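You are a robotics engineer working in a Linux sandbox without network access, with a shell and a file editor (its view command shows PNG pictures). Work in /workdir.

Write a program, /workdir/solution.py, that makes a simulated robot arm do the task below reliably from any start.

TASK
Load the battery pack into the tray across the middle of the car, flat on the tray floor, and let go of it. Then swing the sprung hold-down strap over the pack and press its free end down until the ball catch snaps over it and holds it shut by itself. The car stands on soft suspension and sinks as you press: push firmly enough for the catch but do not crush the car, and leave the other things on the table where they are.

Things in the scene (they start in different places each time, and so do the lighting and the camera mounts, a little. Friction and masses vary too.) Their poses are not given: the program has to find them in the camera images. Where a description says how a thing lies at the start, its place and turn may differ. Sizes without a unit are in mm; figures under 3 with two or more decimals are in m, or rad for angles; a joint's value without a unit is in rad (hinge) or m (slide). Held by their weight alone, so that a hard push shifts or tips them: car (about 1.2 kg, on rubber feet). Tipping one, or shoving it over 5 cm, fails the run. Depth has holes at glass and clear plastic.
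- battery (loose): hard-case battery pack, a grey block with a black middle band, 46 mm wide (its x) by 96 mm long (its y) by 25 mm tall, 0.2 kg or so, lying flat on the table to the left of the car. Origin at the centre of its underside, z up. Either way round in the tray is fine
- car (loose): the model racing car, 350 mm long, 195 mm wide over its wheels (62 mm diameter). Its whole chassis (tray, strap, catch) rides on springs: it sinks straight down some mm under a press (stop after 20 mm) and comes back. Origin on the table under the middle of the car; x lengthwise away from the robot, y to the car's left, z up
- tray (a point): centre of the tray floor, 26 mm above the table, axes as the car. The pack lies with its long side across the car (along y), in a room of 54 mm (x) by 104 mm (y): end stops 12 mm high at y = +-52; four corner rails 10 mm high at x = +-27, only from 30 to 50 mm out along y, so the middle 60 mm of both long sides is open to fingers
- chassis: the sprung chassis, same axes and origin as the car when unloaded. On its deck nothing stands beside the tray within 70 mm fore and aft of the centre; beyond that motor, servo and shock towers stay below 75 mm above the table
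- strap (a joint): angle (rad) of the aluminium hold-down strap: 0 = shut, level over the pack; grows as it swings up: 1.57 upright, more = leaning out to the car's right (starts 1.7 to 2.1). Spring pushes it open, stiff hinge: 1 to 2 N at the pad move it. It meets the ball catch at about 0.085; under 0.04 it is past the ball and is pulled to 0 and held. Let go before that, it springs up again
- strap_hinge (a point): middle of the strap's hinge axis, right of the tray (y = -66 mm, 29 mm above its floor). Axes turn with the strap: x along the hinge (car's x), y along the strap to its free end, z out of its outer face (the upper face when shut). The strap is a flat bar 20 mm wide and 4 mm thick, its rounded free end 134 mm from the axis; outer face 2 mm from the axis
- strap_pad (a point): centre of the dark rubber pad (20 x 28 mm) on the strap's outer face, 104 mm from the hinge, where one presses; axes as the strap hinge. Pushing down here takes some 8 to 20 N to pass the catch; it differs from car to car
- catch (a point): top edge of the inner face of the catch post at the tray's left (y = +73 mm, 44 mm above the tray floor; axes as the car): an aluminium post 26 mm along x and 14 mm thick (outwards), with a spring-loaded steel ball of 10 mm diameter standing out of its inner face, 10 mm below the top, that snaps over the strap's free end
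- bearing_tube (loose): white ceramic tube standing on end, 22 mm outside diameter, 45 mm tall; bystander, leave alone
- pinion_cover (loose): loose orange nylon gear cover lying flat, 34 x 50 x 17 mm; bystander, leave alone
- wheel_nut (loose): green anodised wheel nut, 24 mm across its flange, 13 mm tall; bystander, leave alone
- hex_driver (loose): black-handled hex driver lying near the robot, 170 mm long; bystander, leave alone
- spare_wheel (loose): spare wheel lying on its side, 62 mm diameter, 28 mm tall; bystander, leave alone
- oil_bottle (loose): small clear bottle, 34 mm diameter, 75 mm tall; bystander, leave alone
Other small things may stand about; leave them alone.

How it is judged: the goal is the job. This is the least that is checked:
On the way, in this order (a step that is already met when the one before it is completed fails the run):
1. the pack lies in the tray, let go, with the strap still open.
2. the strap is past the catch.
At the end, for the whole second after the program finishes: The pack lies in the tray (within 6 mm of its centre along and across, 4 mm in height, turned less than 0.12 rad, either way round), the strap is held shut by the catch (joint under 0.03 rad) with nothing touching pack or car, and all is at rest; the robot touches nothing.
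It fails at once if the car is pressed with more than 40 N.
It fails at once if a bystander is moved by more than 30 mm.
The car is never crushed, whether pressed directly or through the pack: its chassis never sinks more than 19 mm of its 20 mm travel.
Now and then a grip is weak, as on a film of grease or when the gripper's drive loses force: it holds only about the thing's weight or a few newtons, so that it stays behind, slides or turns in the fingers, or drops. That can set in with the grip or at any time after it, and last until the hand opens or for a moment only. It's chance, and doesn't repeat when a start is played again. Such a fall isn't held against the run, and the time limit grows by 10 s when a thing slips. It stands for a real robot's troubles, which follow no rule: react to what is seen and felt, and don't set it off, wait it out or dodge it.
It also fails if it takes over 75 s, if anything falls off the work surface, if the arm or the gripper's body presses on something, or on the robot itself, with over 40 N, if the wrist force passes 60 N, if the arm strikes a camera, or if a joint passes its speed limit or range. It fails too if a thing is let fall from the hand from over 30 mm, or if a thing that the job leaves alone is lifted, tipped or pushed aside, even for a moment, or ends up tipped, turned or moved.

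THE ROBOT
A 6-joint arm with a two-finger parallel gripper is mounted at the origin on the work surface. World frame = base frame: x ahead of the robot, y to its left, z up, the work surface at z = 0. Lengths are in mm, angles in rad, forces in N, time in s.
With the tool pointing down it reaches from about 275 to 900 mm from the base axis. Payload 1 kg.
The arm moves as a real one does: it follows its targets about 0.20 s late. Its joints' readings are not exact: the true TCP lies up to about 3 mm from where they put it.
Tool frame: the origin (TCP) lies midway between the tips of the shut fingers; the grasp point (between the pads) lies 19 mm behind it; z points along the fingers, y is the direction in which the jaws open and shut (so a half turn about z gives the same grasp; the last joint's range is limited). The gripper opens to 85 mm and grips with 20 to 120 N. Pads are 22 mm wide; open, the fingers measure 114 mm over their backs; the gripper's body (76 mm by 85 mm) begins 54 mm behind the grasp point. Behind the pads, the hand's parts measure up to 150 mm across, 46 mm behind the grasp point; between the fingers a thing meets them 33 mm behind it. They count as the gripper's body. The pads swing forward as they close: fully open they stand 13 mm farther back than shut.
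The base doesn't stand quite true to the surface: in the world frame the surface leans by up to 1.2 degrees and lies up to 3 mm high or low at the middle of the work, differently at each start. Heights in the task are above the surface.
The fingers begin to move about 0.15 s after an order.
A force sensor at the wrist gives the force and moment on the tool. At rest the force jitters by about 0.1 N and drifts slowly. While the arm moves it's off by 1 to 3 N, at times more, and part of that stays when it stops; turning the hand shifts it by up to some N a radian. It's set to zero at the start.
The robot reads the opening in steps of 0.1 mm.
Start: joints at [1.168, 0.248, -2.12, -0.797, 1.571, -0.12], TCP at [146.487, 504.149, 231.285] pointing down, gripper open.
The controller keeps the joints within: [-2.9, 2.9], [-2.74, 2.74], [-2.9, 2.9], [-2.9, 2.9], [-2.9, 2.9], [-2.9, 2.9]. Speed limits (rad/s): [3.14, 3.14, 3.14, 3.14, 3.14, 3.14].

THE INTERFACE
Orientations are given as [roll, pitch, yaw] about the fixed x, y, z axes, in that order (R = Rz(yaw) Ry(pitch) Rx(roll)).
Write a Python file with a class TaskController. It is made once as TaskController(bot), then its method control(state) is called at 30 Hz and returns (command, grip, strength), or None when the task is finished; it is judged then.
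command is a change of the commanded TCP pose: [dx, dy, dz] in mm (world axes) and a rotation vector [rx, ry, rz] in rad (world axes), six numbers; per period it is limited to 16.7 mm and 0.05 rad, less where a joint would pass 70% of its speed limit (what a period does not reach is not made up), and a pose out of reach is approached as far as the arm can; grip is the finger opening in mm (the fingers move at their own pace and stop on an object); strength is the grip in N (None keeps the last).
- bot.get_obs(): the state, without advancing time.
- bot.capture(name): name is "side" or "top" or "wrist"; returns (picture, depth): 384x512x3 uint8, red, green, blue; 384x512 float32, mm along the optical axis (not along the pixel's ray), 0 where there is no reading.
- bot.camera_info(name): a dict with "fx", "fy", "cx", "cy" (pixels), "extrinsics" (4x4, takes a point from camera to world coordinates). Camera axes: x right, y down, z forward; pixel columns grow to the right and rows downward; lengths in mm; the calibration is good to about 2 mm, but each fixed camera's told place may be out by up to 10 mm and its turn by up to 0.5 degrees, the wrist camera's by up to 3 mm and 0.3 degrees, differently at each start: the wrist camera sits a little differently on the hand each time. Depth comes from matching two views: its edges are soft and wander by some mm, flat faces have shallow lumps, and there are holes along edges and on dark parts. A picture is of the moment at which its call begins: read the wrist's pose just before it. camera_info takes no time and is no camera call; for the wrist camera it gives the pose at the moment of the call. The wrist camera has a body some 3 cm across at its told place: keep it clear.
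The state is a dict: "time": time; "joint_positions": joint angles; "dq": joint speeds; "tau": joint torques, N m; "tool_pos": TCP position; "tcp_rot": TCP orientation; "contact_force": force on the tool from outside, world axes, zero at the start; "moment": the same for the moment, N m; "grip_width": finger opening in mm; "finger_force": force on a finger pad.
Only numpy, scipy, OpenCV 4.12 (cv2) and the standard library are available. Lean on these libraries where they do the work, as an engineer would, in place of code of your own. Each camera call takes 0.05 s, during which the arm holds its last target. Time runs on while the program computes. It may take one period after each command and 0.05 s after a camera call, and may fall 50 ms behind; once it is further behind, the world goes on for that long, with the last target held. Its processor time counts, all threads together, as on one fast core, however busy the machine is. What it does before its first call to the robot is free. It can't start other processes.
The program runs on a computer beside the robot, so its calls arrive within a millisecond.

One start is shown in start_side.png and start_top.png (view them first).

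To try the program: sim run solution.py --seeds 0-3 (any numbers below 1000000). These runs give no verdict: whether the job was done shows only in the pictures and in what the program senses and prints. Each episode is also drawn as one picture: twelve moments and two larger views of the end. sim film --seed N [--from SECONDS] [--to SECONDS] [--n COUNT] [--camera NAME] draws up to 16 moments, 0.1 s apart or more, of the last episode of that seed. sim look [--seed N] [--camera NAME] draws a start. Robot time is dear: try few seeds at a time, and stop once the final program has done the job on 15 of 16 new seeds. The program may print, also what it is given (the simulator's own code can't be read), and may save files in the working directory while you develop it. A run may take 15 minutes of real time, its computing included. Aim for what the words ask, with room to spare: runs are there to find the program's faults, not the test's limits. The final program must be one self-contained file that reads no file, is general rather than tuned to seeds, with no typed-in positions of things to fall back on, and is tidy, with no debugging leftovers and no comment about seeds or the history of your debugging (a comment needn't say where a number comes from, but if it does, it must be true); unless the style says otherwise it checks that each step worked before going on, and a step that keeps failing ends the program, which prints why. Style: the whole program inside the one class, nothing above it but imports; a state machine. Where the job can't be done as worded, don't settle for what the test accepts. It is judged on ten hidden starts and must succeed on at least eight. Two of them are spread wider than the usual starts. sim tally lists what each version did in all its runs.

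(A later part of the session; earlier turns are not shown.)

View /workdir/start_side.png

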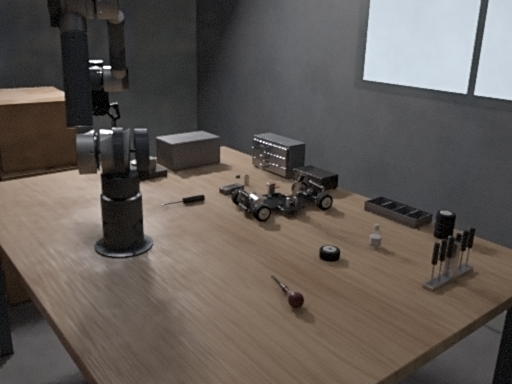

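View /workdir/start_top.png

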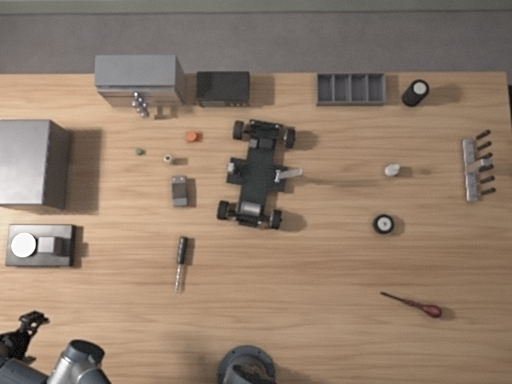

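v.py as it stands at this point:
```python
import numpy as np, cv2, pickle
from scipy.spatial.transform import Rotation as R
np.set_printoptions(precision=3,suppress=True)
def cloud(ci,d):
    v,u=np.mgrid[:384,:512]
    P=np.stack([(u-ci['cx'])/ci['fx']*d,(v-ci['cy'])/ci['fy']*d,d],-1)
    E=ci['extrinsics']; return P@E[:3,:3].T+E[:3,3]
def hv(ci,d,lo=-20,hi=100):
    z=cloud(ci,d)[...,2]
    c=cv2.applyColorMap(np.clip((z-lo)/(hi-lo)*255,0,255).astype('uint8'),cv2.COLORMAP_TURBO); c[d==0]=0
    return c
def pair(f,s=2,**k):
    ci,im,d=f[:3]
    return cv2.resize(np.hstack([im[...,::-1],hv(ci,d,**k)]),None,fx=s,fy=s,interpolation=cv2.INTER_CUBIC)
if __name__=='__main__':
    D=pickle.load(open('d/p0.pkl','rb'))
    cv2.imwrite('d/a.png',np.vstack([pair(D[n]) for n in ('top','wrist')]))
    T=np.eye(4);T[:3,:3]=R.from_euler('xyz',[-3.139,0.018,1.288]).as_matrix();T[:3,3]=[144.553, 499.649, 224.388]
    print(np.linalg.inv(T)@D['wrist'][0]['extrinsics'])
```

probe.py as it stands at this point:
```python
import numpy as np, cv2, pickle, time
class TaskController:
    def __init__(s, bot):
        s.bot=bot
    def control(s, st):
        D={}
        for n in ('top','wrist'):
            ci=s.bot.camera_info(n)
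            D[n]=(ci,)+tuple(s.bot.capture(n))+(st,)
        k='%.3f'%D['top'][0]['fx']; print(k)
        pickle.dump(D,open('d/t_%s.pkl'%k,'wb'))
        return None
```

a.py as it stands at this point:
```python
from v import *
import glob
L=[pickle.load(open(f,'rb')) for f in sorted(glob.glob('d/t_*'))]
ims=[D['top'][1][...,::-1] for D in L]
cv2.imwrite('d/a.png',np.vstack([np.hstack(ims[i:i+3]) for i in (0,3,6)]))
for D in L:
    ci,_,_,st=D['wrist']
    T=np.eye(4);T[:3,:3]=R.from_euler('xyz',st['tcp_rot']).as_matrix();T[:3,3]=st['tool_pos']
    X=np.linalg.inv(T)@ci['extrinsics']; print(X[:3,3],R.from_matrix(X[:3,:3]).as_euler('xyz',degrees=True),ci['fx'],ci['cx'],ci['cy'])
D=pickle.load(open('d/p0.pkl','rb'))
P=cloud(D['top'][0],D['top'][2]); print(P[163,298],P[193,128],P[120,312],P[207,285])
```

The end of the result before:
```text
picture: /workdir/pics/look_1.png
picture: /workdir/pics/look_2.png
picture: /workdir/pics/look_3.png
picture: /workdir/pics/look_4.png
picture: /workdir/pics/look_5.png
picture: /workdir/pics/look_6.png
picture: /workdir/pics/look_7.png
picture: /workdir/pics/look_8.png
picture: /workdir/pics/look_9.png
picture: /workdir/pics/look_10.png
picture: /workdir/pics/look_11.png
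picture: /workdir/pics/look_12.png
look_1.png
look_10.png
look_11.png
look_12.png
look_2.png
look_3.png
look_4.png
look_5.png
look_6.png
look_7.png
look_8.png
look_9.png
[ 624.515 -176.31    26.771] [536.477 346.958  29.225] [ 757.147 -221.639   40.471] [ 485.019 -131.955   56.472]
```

```bash
cd /workdir; python3 -c "
from v import *
ims=[cv2.resize(cv2.imread('pics/look_%d.png'%i),(512,384)) for i in range(1,13)]
print(cv2.imread('pics/look_1.png').shape)
cv2.imwrite('d/a.png',np.vstack([np.hstack(ims[i:i+4]) for i in (0,4,8)]))"
```

View /workdir/d/a.png

```text
(384, 512, 3)
```

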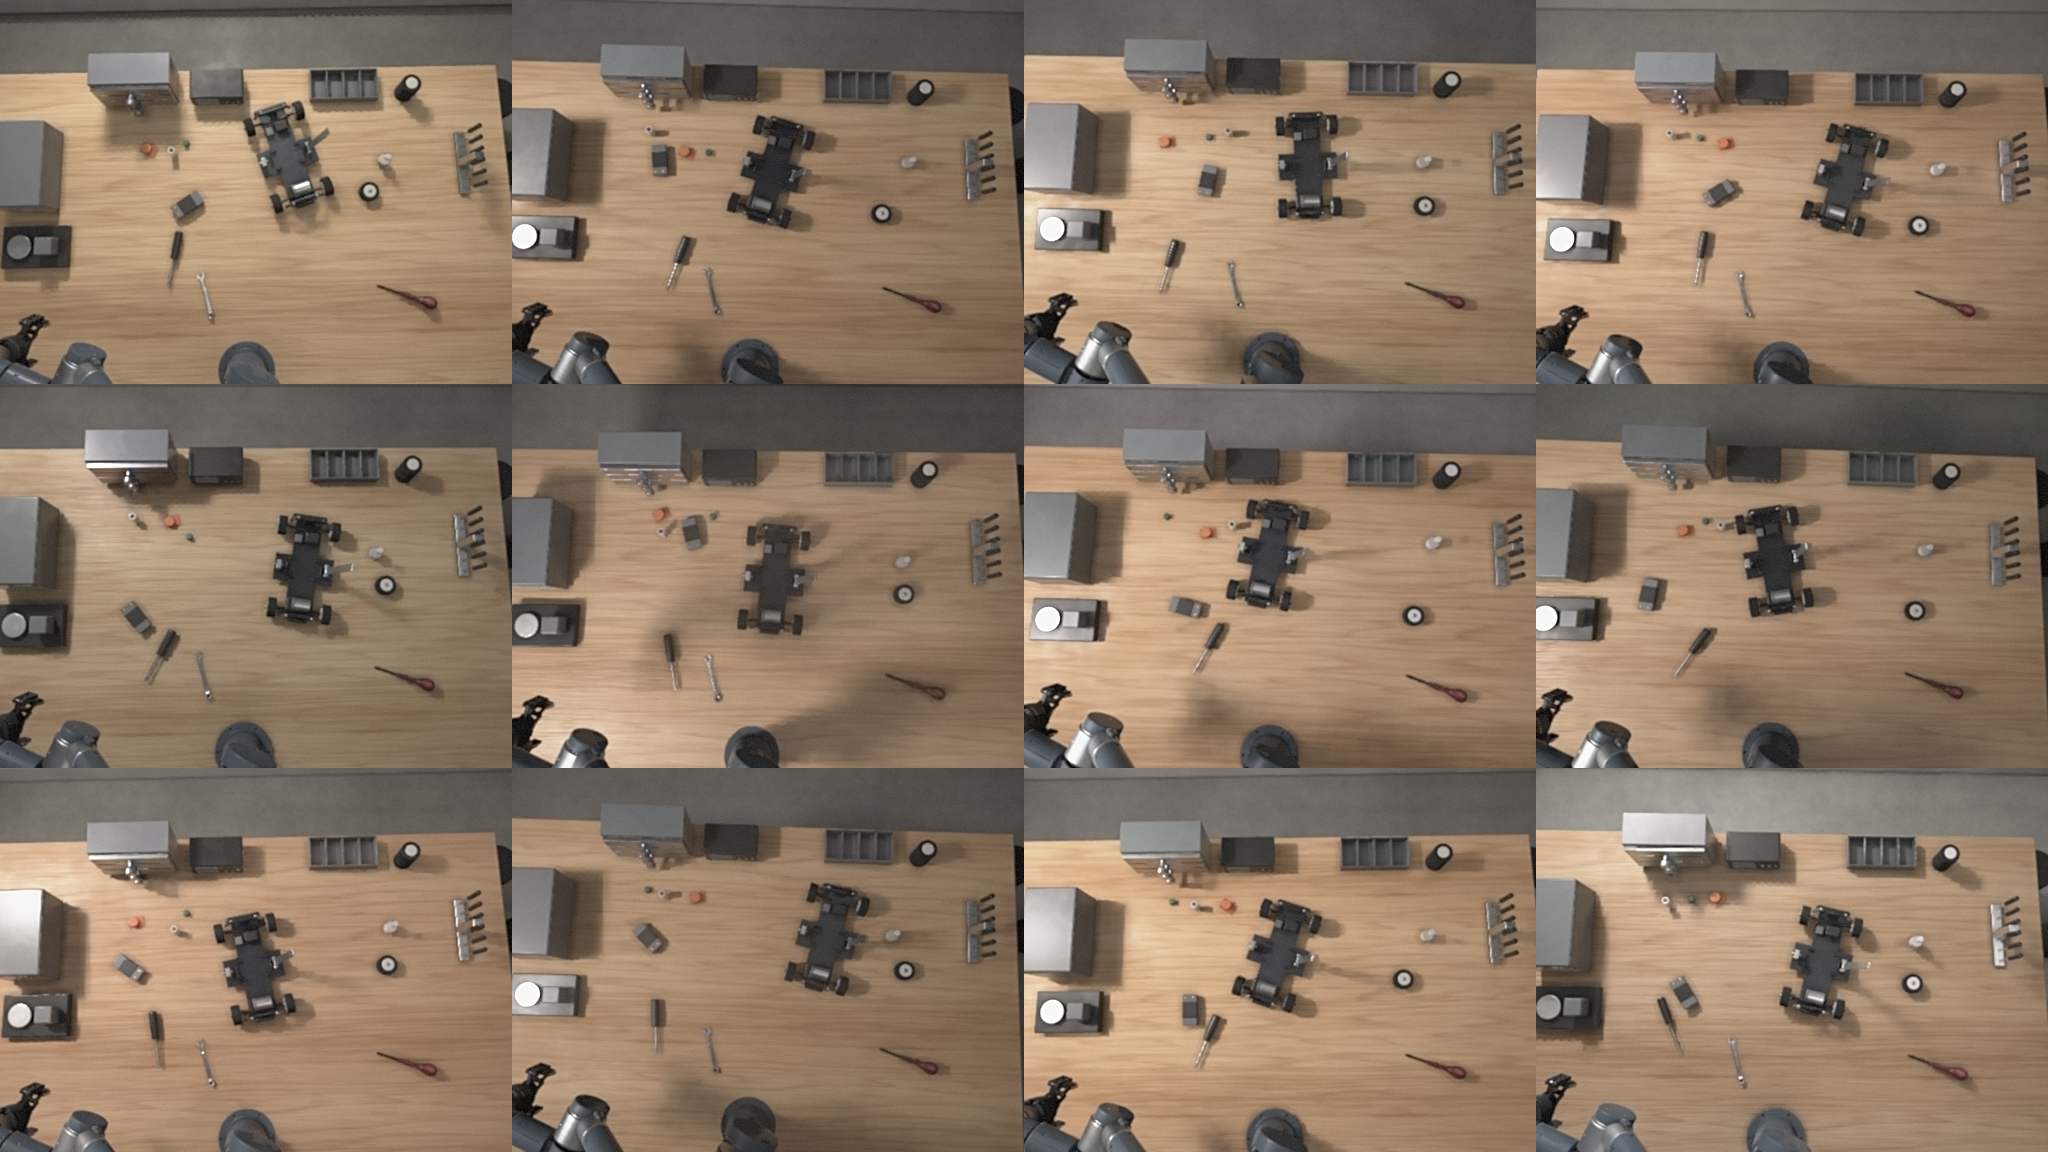

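```bash
cd /workdir; cat > probe.py <<'E'
import numpy as np, cv2, pickle, time
from scipy.spatial.transform import Rotation as R
class TaskController:
    def __init__(s, bot):
        s.bot=bot; s.g=s.run(); s.grip=85; s.log=[]
    def move(s,p,yaw,T,w=0.8):
        r=R.from_euler('xyz',[np.pi,0,yaw]); dp=np.array(p)-s.p; dr=(r*s.r.inv()).as_rotvec()
        n=int(T*30); t=np.linspace(0,1,n+1); k=np.diff(t*t*(3-2*t))
        for a in k:
            s.p=s.p+dp*a
            yield np.r_[dp*a,dr*a]
        s.r=r
        for i in range(int(w*30)): yield np.zeros(6)
        print(s.st['time'],s.p,s.st['tool_pos'],s.st['tcp_rot'],s.st['contact_force'],s.st['joint_positions'])
    def cap(s):
        ci=s.bot.camera_info('wrist'); s.D.append((ci,)+tuple(s.bot.capture('wrist'))+(s.st,))
    def run(s):
        np.set_printoptions(precision=3,suppress=True)
        s.D=[]; s.p=np.zeros(3)
        for i in range(20): yield np.zeros(6)
        s.p=s.st['tool_pos'].copy(); s.r=R.from_euler('xyz',s.st['tcp_rot'])
        print(s.p)
        yield from s.move([536,347,200],0.8,2); s.cap()
        yield from s.move([536,347,100],0.8,1); s.cap()
        yield from s.move([536,347,240],0.8,1,0)
        yield from s.move([624,-176,240],1.25,2); s.cap()
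        yield from s.move([624,-176,150],1.25,1); s.cap()
        yield from s.move([624,-176,90],1.25,1); s.cap()
        s.grip=0
        yield from s.move([624,-176,120],1.25,1); s.cap()
        pickle.dump((s.D,s.log),open('d/p1.pkl','wb'))
    def control(s, st):
        s.st=st
        c=next(s.g,None)
        s.log.append(np.r_[st['time'],s.p,st['tool_pos'],st['contact_force'],st['grip_width']])
        return None if c is None else (c,s.grip,40)
E
sim run probe.py --seeds 0; python3 -c "
from v import *
D,L=pickle.load(open('d/p1.pkl','rb'))
cv2.imwrite('d/a.png',np.vstack([pair(D[n],lo=-5,hi=85) for n in (1,2)]))
cv2.imwrite('d/b.png',np.vstack([pair(D[n],lo=-5,hi=85) for n in (3,4)]))
cv2.imwrite('d/c.png',np.vstack([pair(D[n],lo=-5,hi=85) for n in (0,5)]))
np.set_printoptions(precision=2,linewidth=200,threshold=100000)
L=np.array(L);print(L[:120:4]);print(L[-56::4])
"
```

View /workdir/d/a.png

View /workdir/d/b.png

```text
seed 0: ran (16.07 s)
  peaks (forces smoothed over 0.04 s; joint_speed as a share of its limit): {'wrist_N': 0.98, 'joint_speed': 0.32}
  printed:
    [144.508 499.509 224.185]
    3.4667 [536. 347. 200.] [537.94  351.688 207.157] [ 3.139 -0.019  0.8  ] [ 0.616 -0.187 -0.135] [ 0.48   0.512 -1.801 -0.762  1.575 -0.32 ]
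    5.3167 [536. 347. 100.] [538.02  351.651 107.198] [ 3.139 -0.019  0.8  ] [ 0.593 -0.316 -0.012] [ 0.48   0.704 -1.864 -1.016  1.575 -0.32 ]
    6.3667 [536. 347. 240.] [537.821 351.436 230.464] [ 3.139 -0.02   0.8  ] [ 0.411 -0.533  0.412] [ 0.479  0.474 -1.778 -0.702  1.575 -0.32 ]
    9.1667 [ 624. -176.  240.] [ 625.985 -171.225  247.116] [ 3.139 -0.019  1.25 ] [0.034 0.047 0.019] [-0.371  0.465 -1.719 -0.614  1.59  -1.621]
    11.0167 [ 624. -176.  150.] [ 626.052 -171.345  157.222] [ 3.139 -0.019  1.25 ] [0.115 0.049 0.071] [-0.371  0.613 -1.807 -0.85   1.59  -1.621]
    12.8667 [ 624. -176.   90.] [ 626.036 -171.331   97.187] [ 3.139 -0.019  1.25 ] [0.056 0.103 0.11 ] [-0.371  0.732 -1.832 -0.995  1.59  -1.621]
    14.7167 [ 624. -176.  120.] [ 625.983 -171.326  127.076] [ 3.139 -0.019  1.25 ] [ 0.06  -0.004  0.017] [-0.371  0.671 -1.823 -0.924  1.59  -1.621]
seed 0 drawn, picture: /workdir/pics/film_11_0.png
1 run
[[  0.     0.     0.     0.   144.55 499.65 224.39   0.     0.     0.    85.4 ]
 [  0.13   0.     0.     0.   144.66 499.89 224.71   0.07   0.08   0.63  85.4 ]
 [  0.27   0.     0.     0.   144.61 499.81 224.57   0.05   0.07   0.26  85.01]
 [  0.4    0.     0.     0.   144.51 499.61 224.3   -0.16  -0.04   0.05  85.01]
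 [  0.53   0.     0.     0.   144.49 499.46 224.13  -0.13  -0.07  -0.48  85.01]
 [  0.67 144.83 499.38 224.16 144.51 499.51 224.18  -0.1   -0.02  -0.22  85.01]
 [  0.8  152.21 496.51 223.71 144.5  499.61 224.31  -0.12   0.06  -0.09  85.01]
 [  0.93 168.29 490.24 222.72 147.89 499.02 224.83  -0.52   0.01  -0.85  85.01]
 [  1.07 191.68 481.13 221.27 160.08 497.18 227.63  -0.62   0.88   0.05  85.01]
 [  1.2  220.98 469.72 219.46 179.87 492.03 229.22   0.29   1.03  -0.04  85.01]
 [  1.33 254.81 456.54 217.37 204.98 482.52 229.36  -1.09   0.16  -0.29  85.01]
 [  1.47 291.77 442.14 215.09 234.85 470.15 227.4    0.01   0.08  -0.22  85.01]
 [  1.6  330.47 427.07 212.7  268.57 456.1  224.24   0.06   0.74   0.27  85.01]
 [  1.73 369.52 411.85 210.28 305.71 441.95 222.07   0.78   0.61  -0.07  85.01]
 [  1.87 407.52 397.05 207.94 344.2  427.11 219.69   0.76  -0.27  -0.01  85.01]
 [  2.   443.09 383.19 205.74 383.3  412.76 218.05   0.57  -0.27   0.13  85.01]
 [  2.13 474.83 370.83 203.78 420.46 398.3  215.91   0.22  -0.07   0.39  85.01]
 [  2.27 501.35 360.5  202.14 454.52 384.63 213.58   0.67   0.18   0.48  85.01]
 [  2.4  521.26 352.74 200.91 484.21 372.64 211.45   0.9   -0.41  -0.54  85.01]
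 [  2.53 533.16 348.11 200.18 508.25 362.85 209.69  -0.23  -0.59   0.18  85.01]
 [  2.67 536.   347.   200.   525.1  356.3  208.17   1.12  -0.4   -0.22  85.01]
 [  2.8  536.   347.   200.   533.69 353.06 207.35   1.23  -0.38  -0.4   85.01]
 [  2.93 536.   347.   200.   536.45 352.28 207.23   0.81  -0.22  -0.05  85.01]
 [  3.07 536.   347.   200.   537.35 352.01 207.23   0.71  -0.17  -0.05  85.01]
 [  3.2  536.   347.   200.   537.66 351.87 207.19   0.68  -0.32  -0.07  85.01]
 [  3.33 536.   347.   200.   537.84 351.77 207.15   0.74  -0.24  -0.1   85.01]
 [  3.47 536.   347.   199.67 537.94 351.69 207.16   0.62  -0.19  -0.13  85.01]
 [  3.65 536.   347.   192.59 537.97 351.69 206.97   0.59  -0.23   0.09  85.01]
 [  3.78 536.   347.   178.4  538.48 351.98 203.97   0.69  -0.41   0.37  85.01]
 [  3.92 536.   347.   159.94 538.97 352.22 194.51   0.86  -0.13  -0.07  85.01]]
[[  12.8   624.   -176.     90.    626.04 -171.36   97.18    0.07    0.2     0.13   85.01]
 [  12.98  624.   -176.     90.84  626.02 -171.37   97.15    0.08    0.13    0.14   85.01]
 [  13.12  624.   -176.     94.14  626.06 -171.36   97.2     0.16    0.09    0.14   79.46]
 [  13.25  624.   -176.     99.14  625.8  -171.3    97.34    0.15    0.12   -0.27   60.98]
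 [  13.38  624.   -176.    105.    625.35 -171.08  101.41    0.15    0.07   -0.21   40.92]
 [  13.52  624.   -176.    110.86  624.75 -170.83  106.88   -0.26    0.55   -0.02   19.67]
 [  13.65  624.   -176.    115.86  625.28 -171.02  113.35   -0.15   -0.03   -0.16    0.53]
 [  13.78  624.   -176.    119.16  625.73 -171.2   119.27    0.07   -0.01    0.25    0.  ]
 [  13.92  624.   -176.    120.    625.9  -171.3   123.67   -0.22   -0.09    0.05    0.  ]
 [  14.05  624.   -176.    120.    625.98 -171.32  126.01   -0.12    0.25    0.09    0.  ]
 [  14.18  624.   -176.    120.    625.85 -171.25  126.57    0.02    0.15    0.04    0.  ]
 [  14.32  624.   -176.    120.    625.9  -171.3   126.85   -0.06    0.16    0.06    0.  ]
 [  14.45  624.   -176.    120.    625.92 -171.31  126.95   -0.05    0.07   -0.02    0.  ]
 [  14.58  624.   -176.    120.    625.95 -171.33  127.04    0.08    0.16   -0.14    0.  ]]
```

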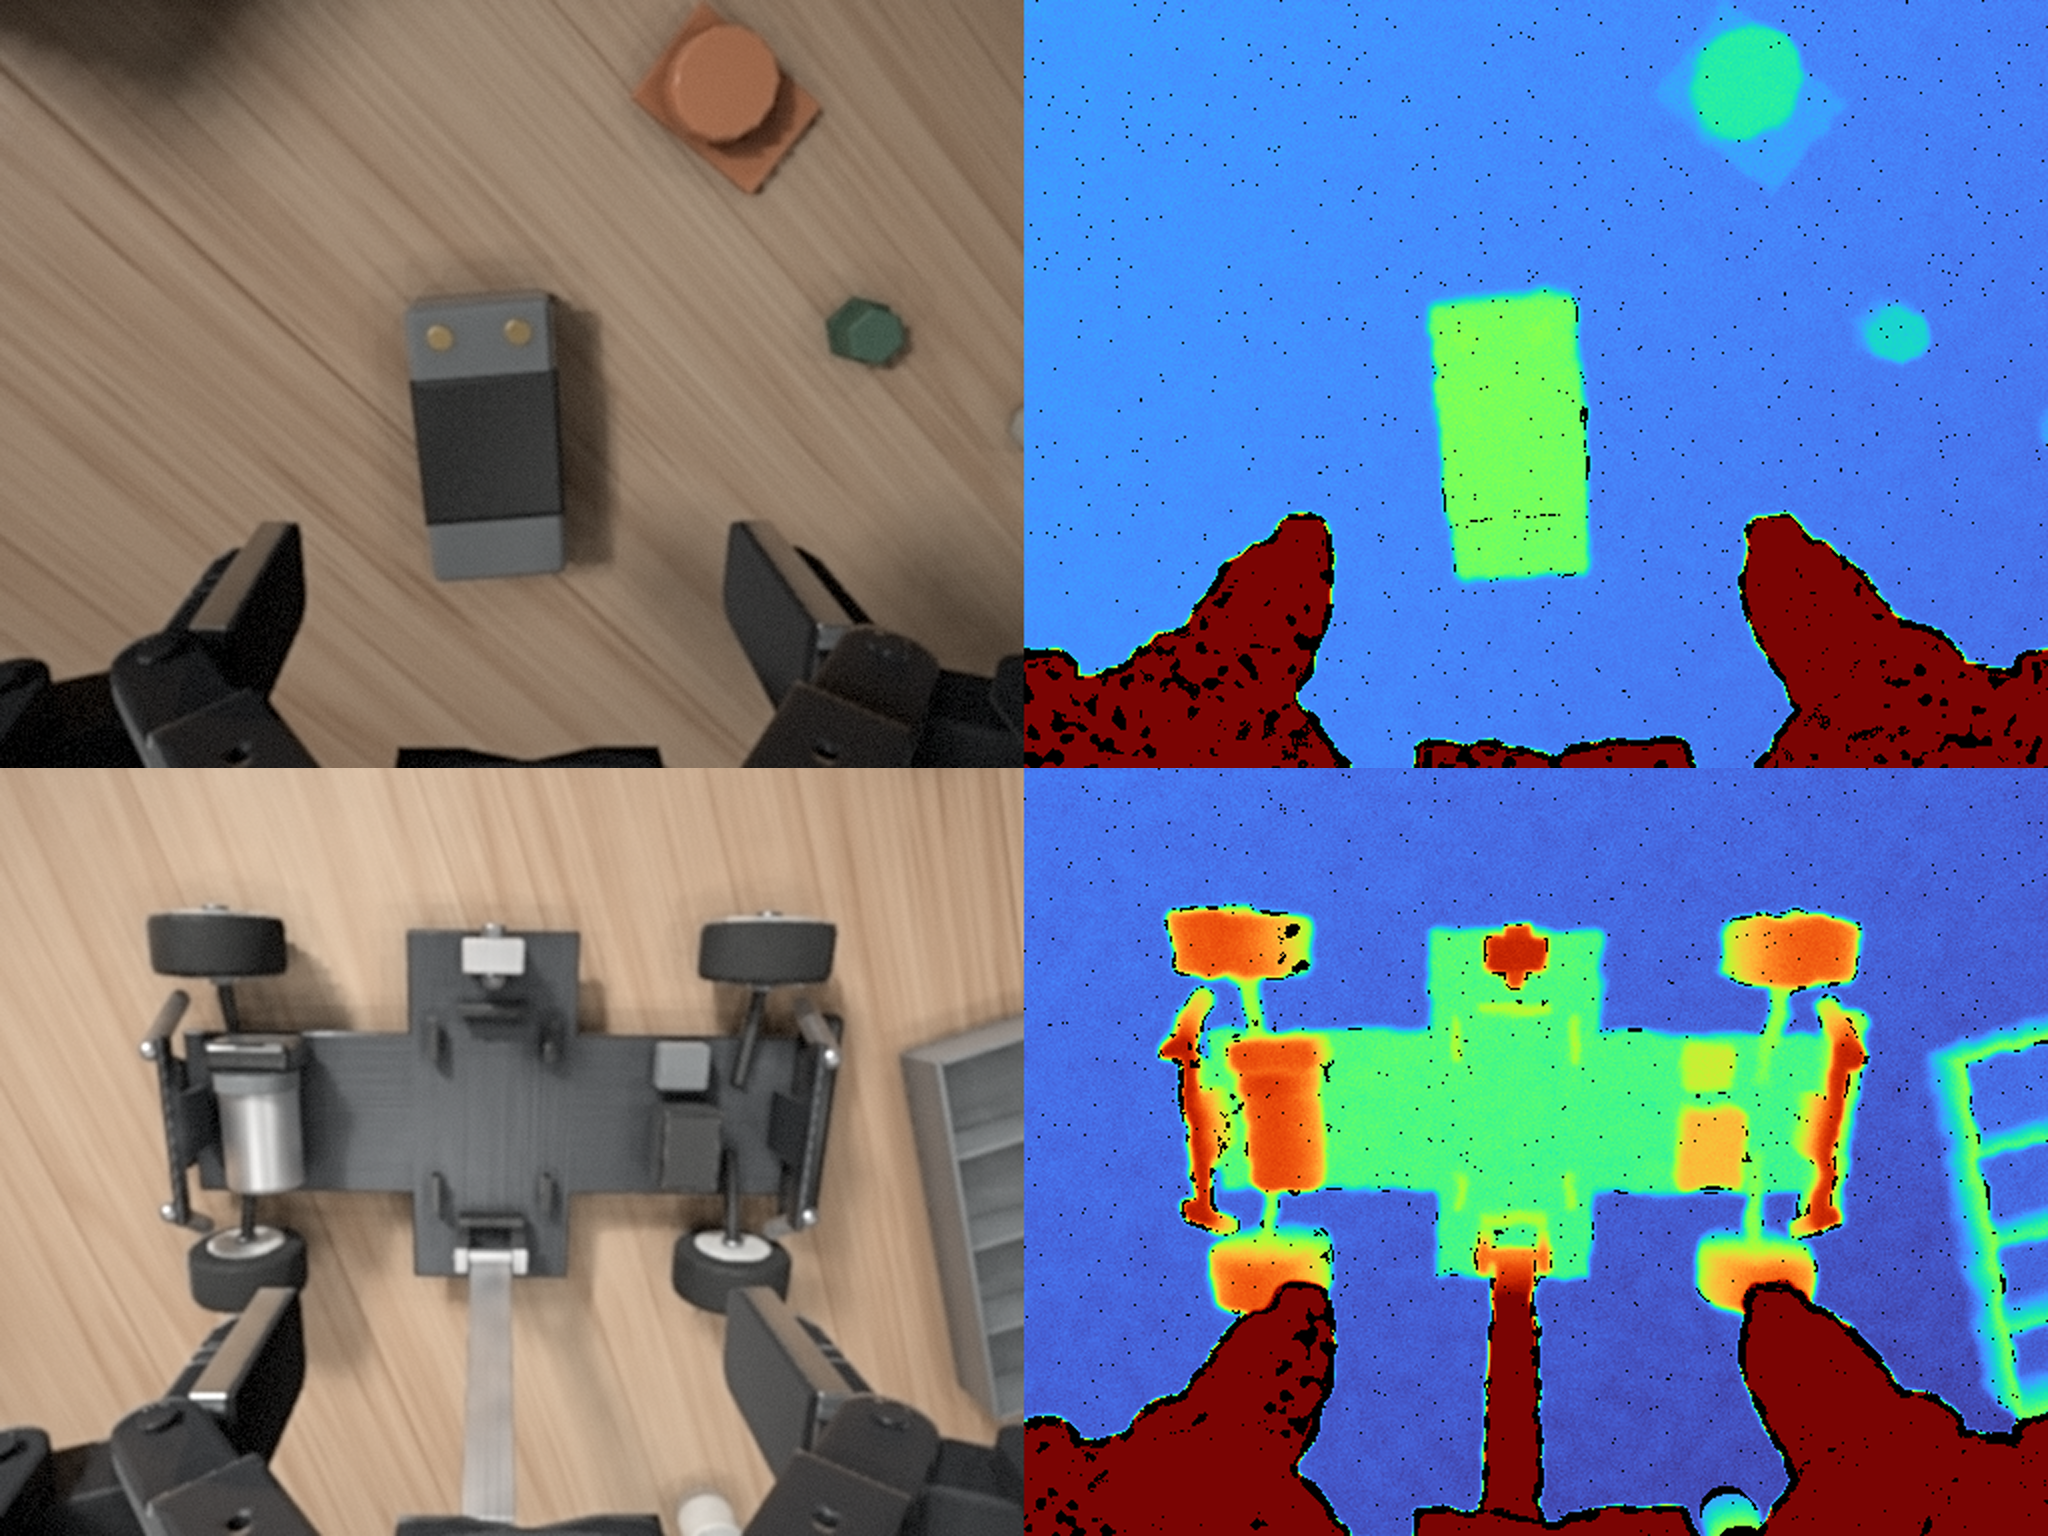

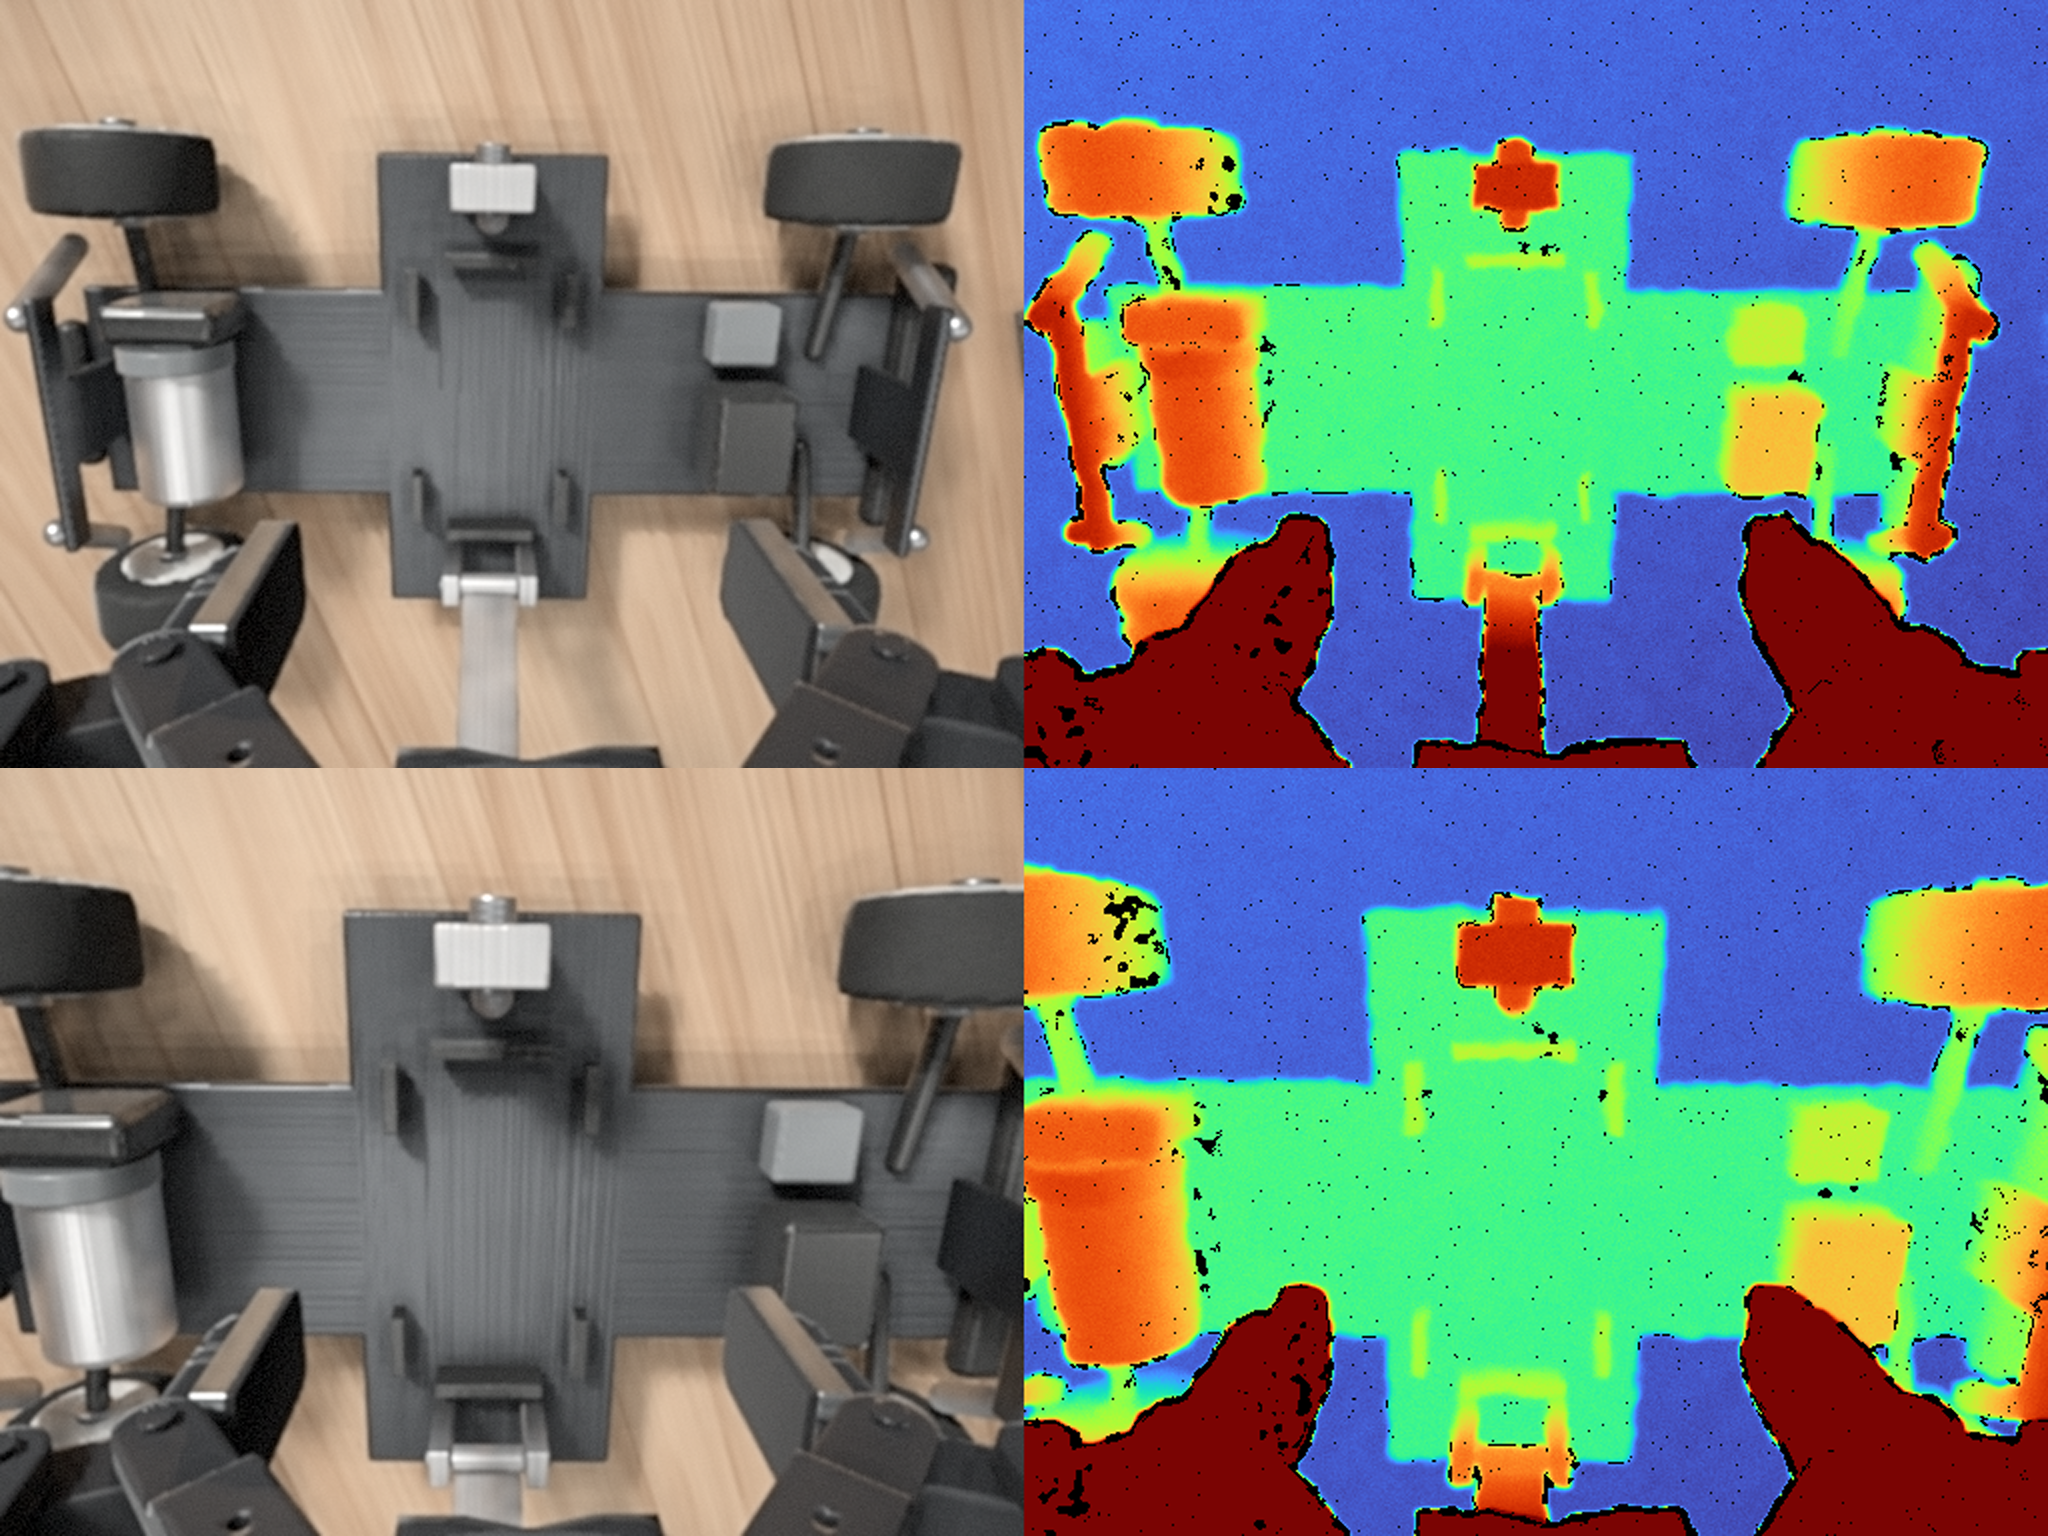

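```bash
cd /workdir; cat > a.py <<'E'
from v import *
D,L=pickle.load(open('d/p1.pkl','rb'))
def plane(P):
    A=np.c_[P[:,:2],np.ones(len(P))]; k=np.abs(P[:,2])<20
    for t in (8,4,2,2):
        c=np.linalg.lstsq(A[k],P[k,2],rcond=None)[0]; k=np.abs(A@c-P[:,2])<t
    return c
out=[]
for n in range(6):
    ci,im,d,st=D[n]; P=cloud(ci,d); c=plane(P[d>0][::7]); print(c, c@[624,-176,1],c@[536,347,1])
    h=P[...,2]-P[...,:2]@c[:2]-c[2]
    if n<2:
        m=(np.linalg.norm(P[...,:2]-[536,347],axis=-1)<65)&(h>12.5)&(h<35)&(d>0)
        print('pack',np.median(h[m]),cv2.minAreaRect(P[m][:,:2].astype('f4')));continue
    y=1.25-np.pi/2; Q=(P[...,:2]-[624,-176])@np.array([[np.cos(y),-np.sin(y)],[np.sin(y),np.cos(y)]])
    m=(np.abs(Q)<20).all(-1)&(d>0)&(h<40); print('floor',np.median(h[m]))
    m=(np.abs(Q-[55,0])<10).all(-1)&(d>0)&(h<40); print('deck',np.median(h[m]))
    m=(np.abs(Q-[0,80])<20).all(-1)&(d>0)&(h>67.5)&(h<75); print('post',np.median(h[m]),Q[m].mean(0))
    M=np.zeros((720,1200),'f4'); k=(d>0)&(h<80)&(np.abs(Q)<[199,119]).all(-1)
    o=np.argsort(h[k]); q=Q[k][o]; M[(360-q[:,1]*3).astype(int),(600+q[:,0]*3).astype(int)]=h[k][o]
    M=cv2.dilate(M,np.ones((3,3)))
    I=cv2.applyColorMap(np.clip(M*3.2,0,255).astype('u1'),cv2.COLORMAP_TURBO); I[::60]=255;I[:,::60]=255; out.append(I)
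    T=(P-st['tool_pos'])@R.from_euler('xyz',st['tcp_rot']).as_matrix()
    for sg in (1,-1):
        m=(d>0)&(T[...,2]<3)&(T[...,2]>-38)&(np.abs(T[...,0])<20)&(T[...,1]*sg>0)&(np.abs(T[...,1])<70)
        print(np.percentile(T[m],[2,50,98],axis=0).T.ravel())
cv2.imwrite('d/a.png',np.vstack(out[1:3]))
E
python3 a.py
```

View /workdir/d/a.png

View /workdir/d/c.png

```text
[-0.003  0.014  7.712] 3.0504636335156396 10.892523138379744
pack 24.72808160618345 ((525.710205078125, 347.4929504394531), (100.95822143554688, 48.977569580078125), 50.17008972167969)
[-0.004  0.014  7.155] 2.427038824034148 10.270550910394512
pack 24.85433926216895 ((525.9257202148438, 346.1493835449219), (103.51904296875, 50.202205657958984), 49.9685173034668)
[-0.002  0.01   8.571] 5.425124657150213 11.08708848964919
floor 26.06413895240855
deck 25.827031364905324
post 69.62032354970856 [-3.945 76.625]
[-14.119   4.708  10.502  42.759  43.648  59.03  -37.587 -28.986  -9.013]
[-13.012   5.903  10.67  -58.338 -42.429 -40.732 -37.754 -29.814  -5.786]
[-0.002  0.011  8.224] 4.821849243477269 10.600137390608575
floor 26.172885986802733
deck 26.171064709210764
post 69.6796720687127 [-3.232 76.462]
[-13.719   4.284  10.316  42.737  43.702  60.874 -37.679 -28.56   -8.472]
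[-14.098   5.023  10.633 -59.828 -41.881 -40.655 -37.727 -29.255  -7.201]
[-0.003  0.01   7.955] 4.459111644086239 10.08410883824645
floor 26.105218540404696
deck 26.134435696788547
post 69.67567954453281 [-3.136 76.313]
[-13.897   4.509  10.46   42.697  43.71   60.942 -37.552 -28.39   -7.236]
[-14.562   5.816  10.595 -57.722 -42.239 -40.727 -37.798 -28.425  -5.52 ]
[-0.003  0.01   8.175] 4.685379908118752 10.186766926917938
floor 26.08345085937634
deck 26.104895476220047
post 69.62150912613703 [-2.786 76.47 ]
[-13.033   9.151  10.645   0.283   6.186  36.362 -37.804 -24.955  -3.311]
[-12.421   8.928  10.777 -41.463  -5.422  -0.196 -37.51  -23.919  -2.565]
```

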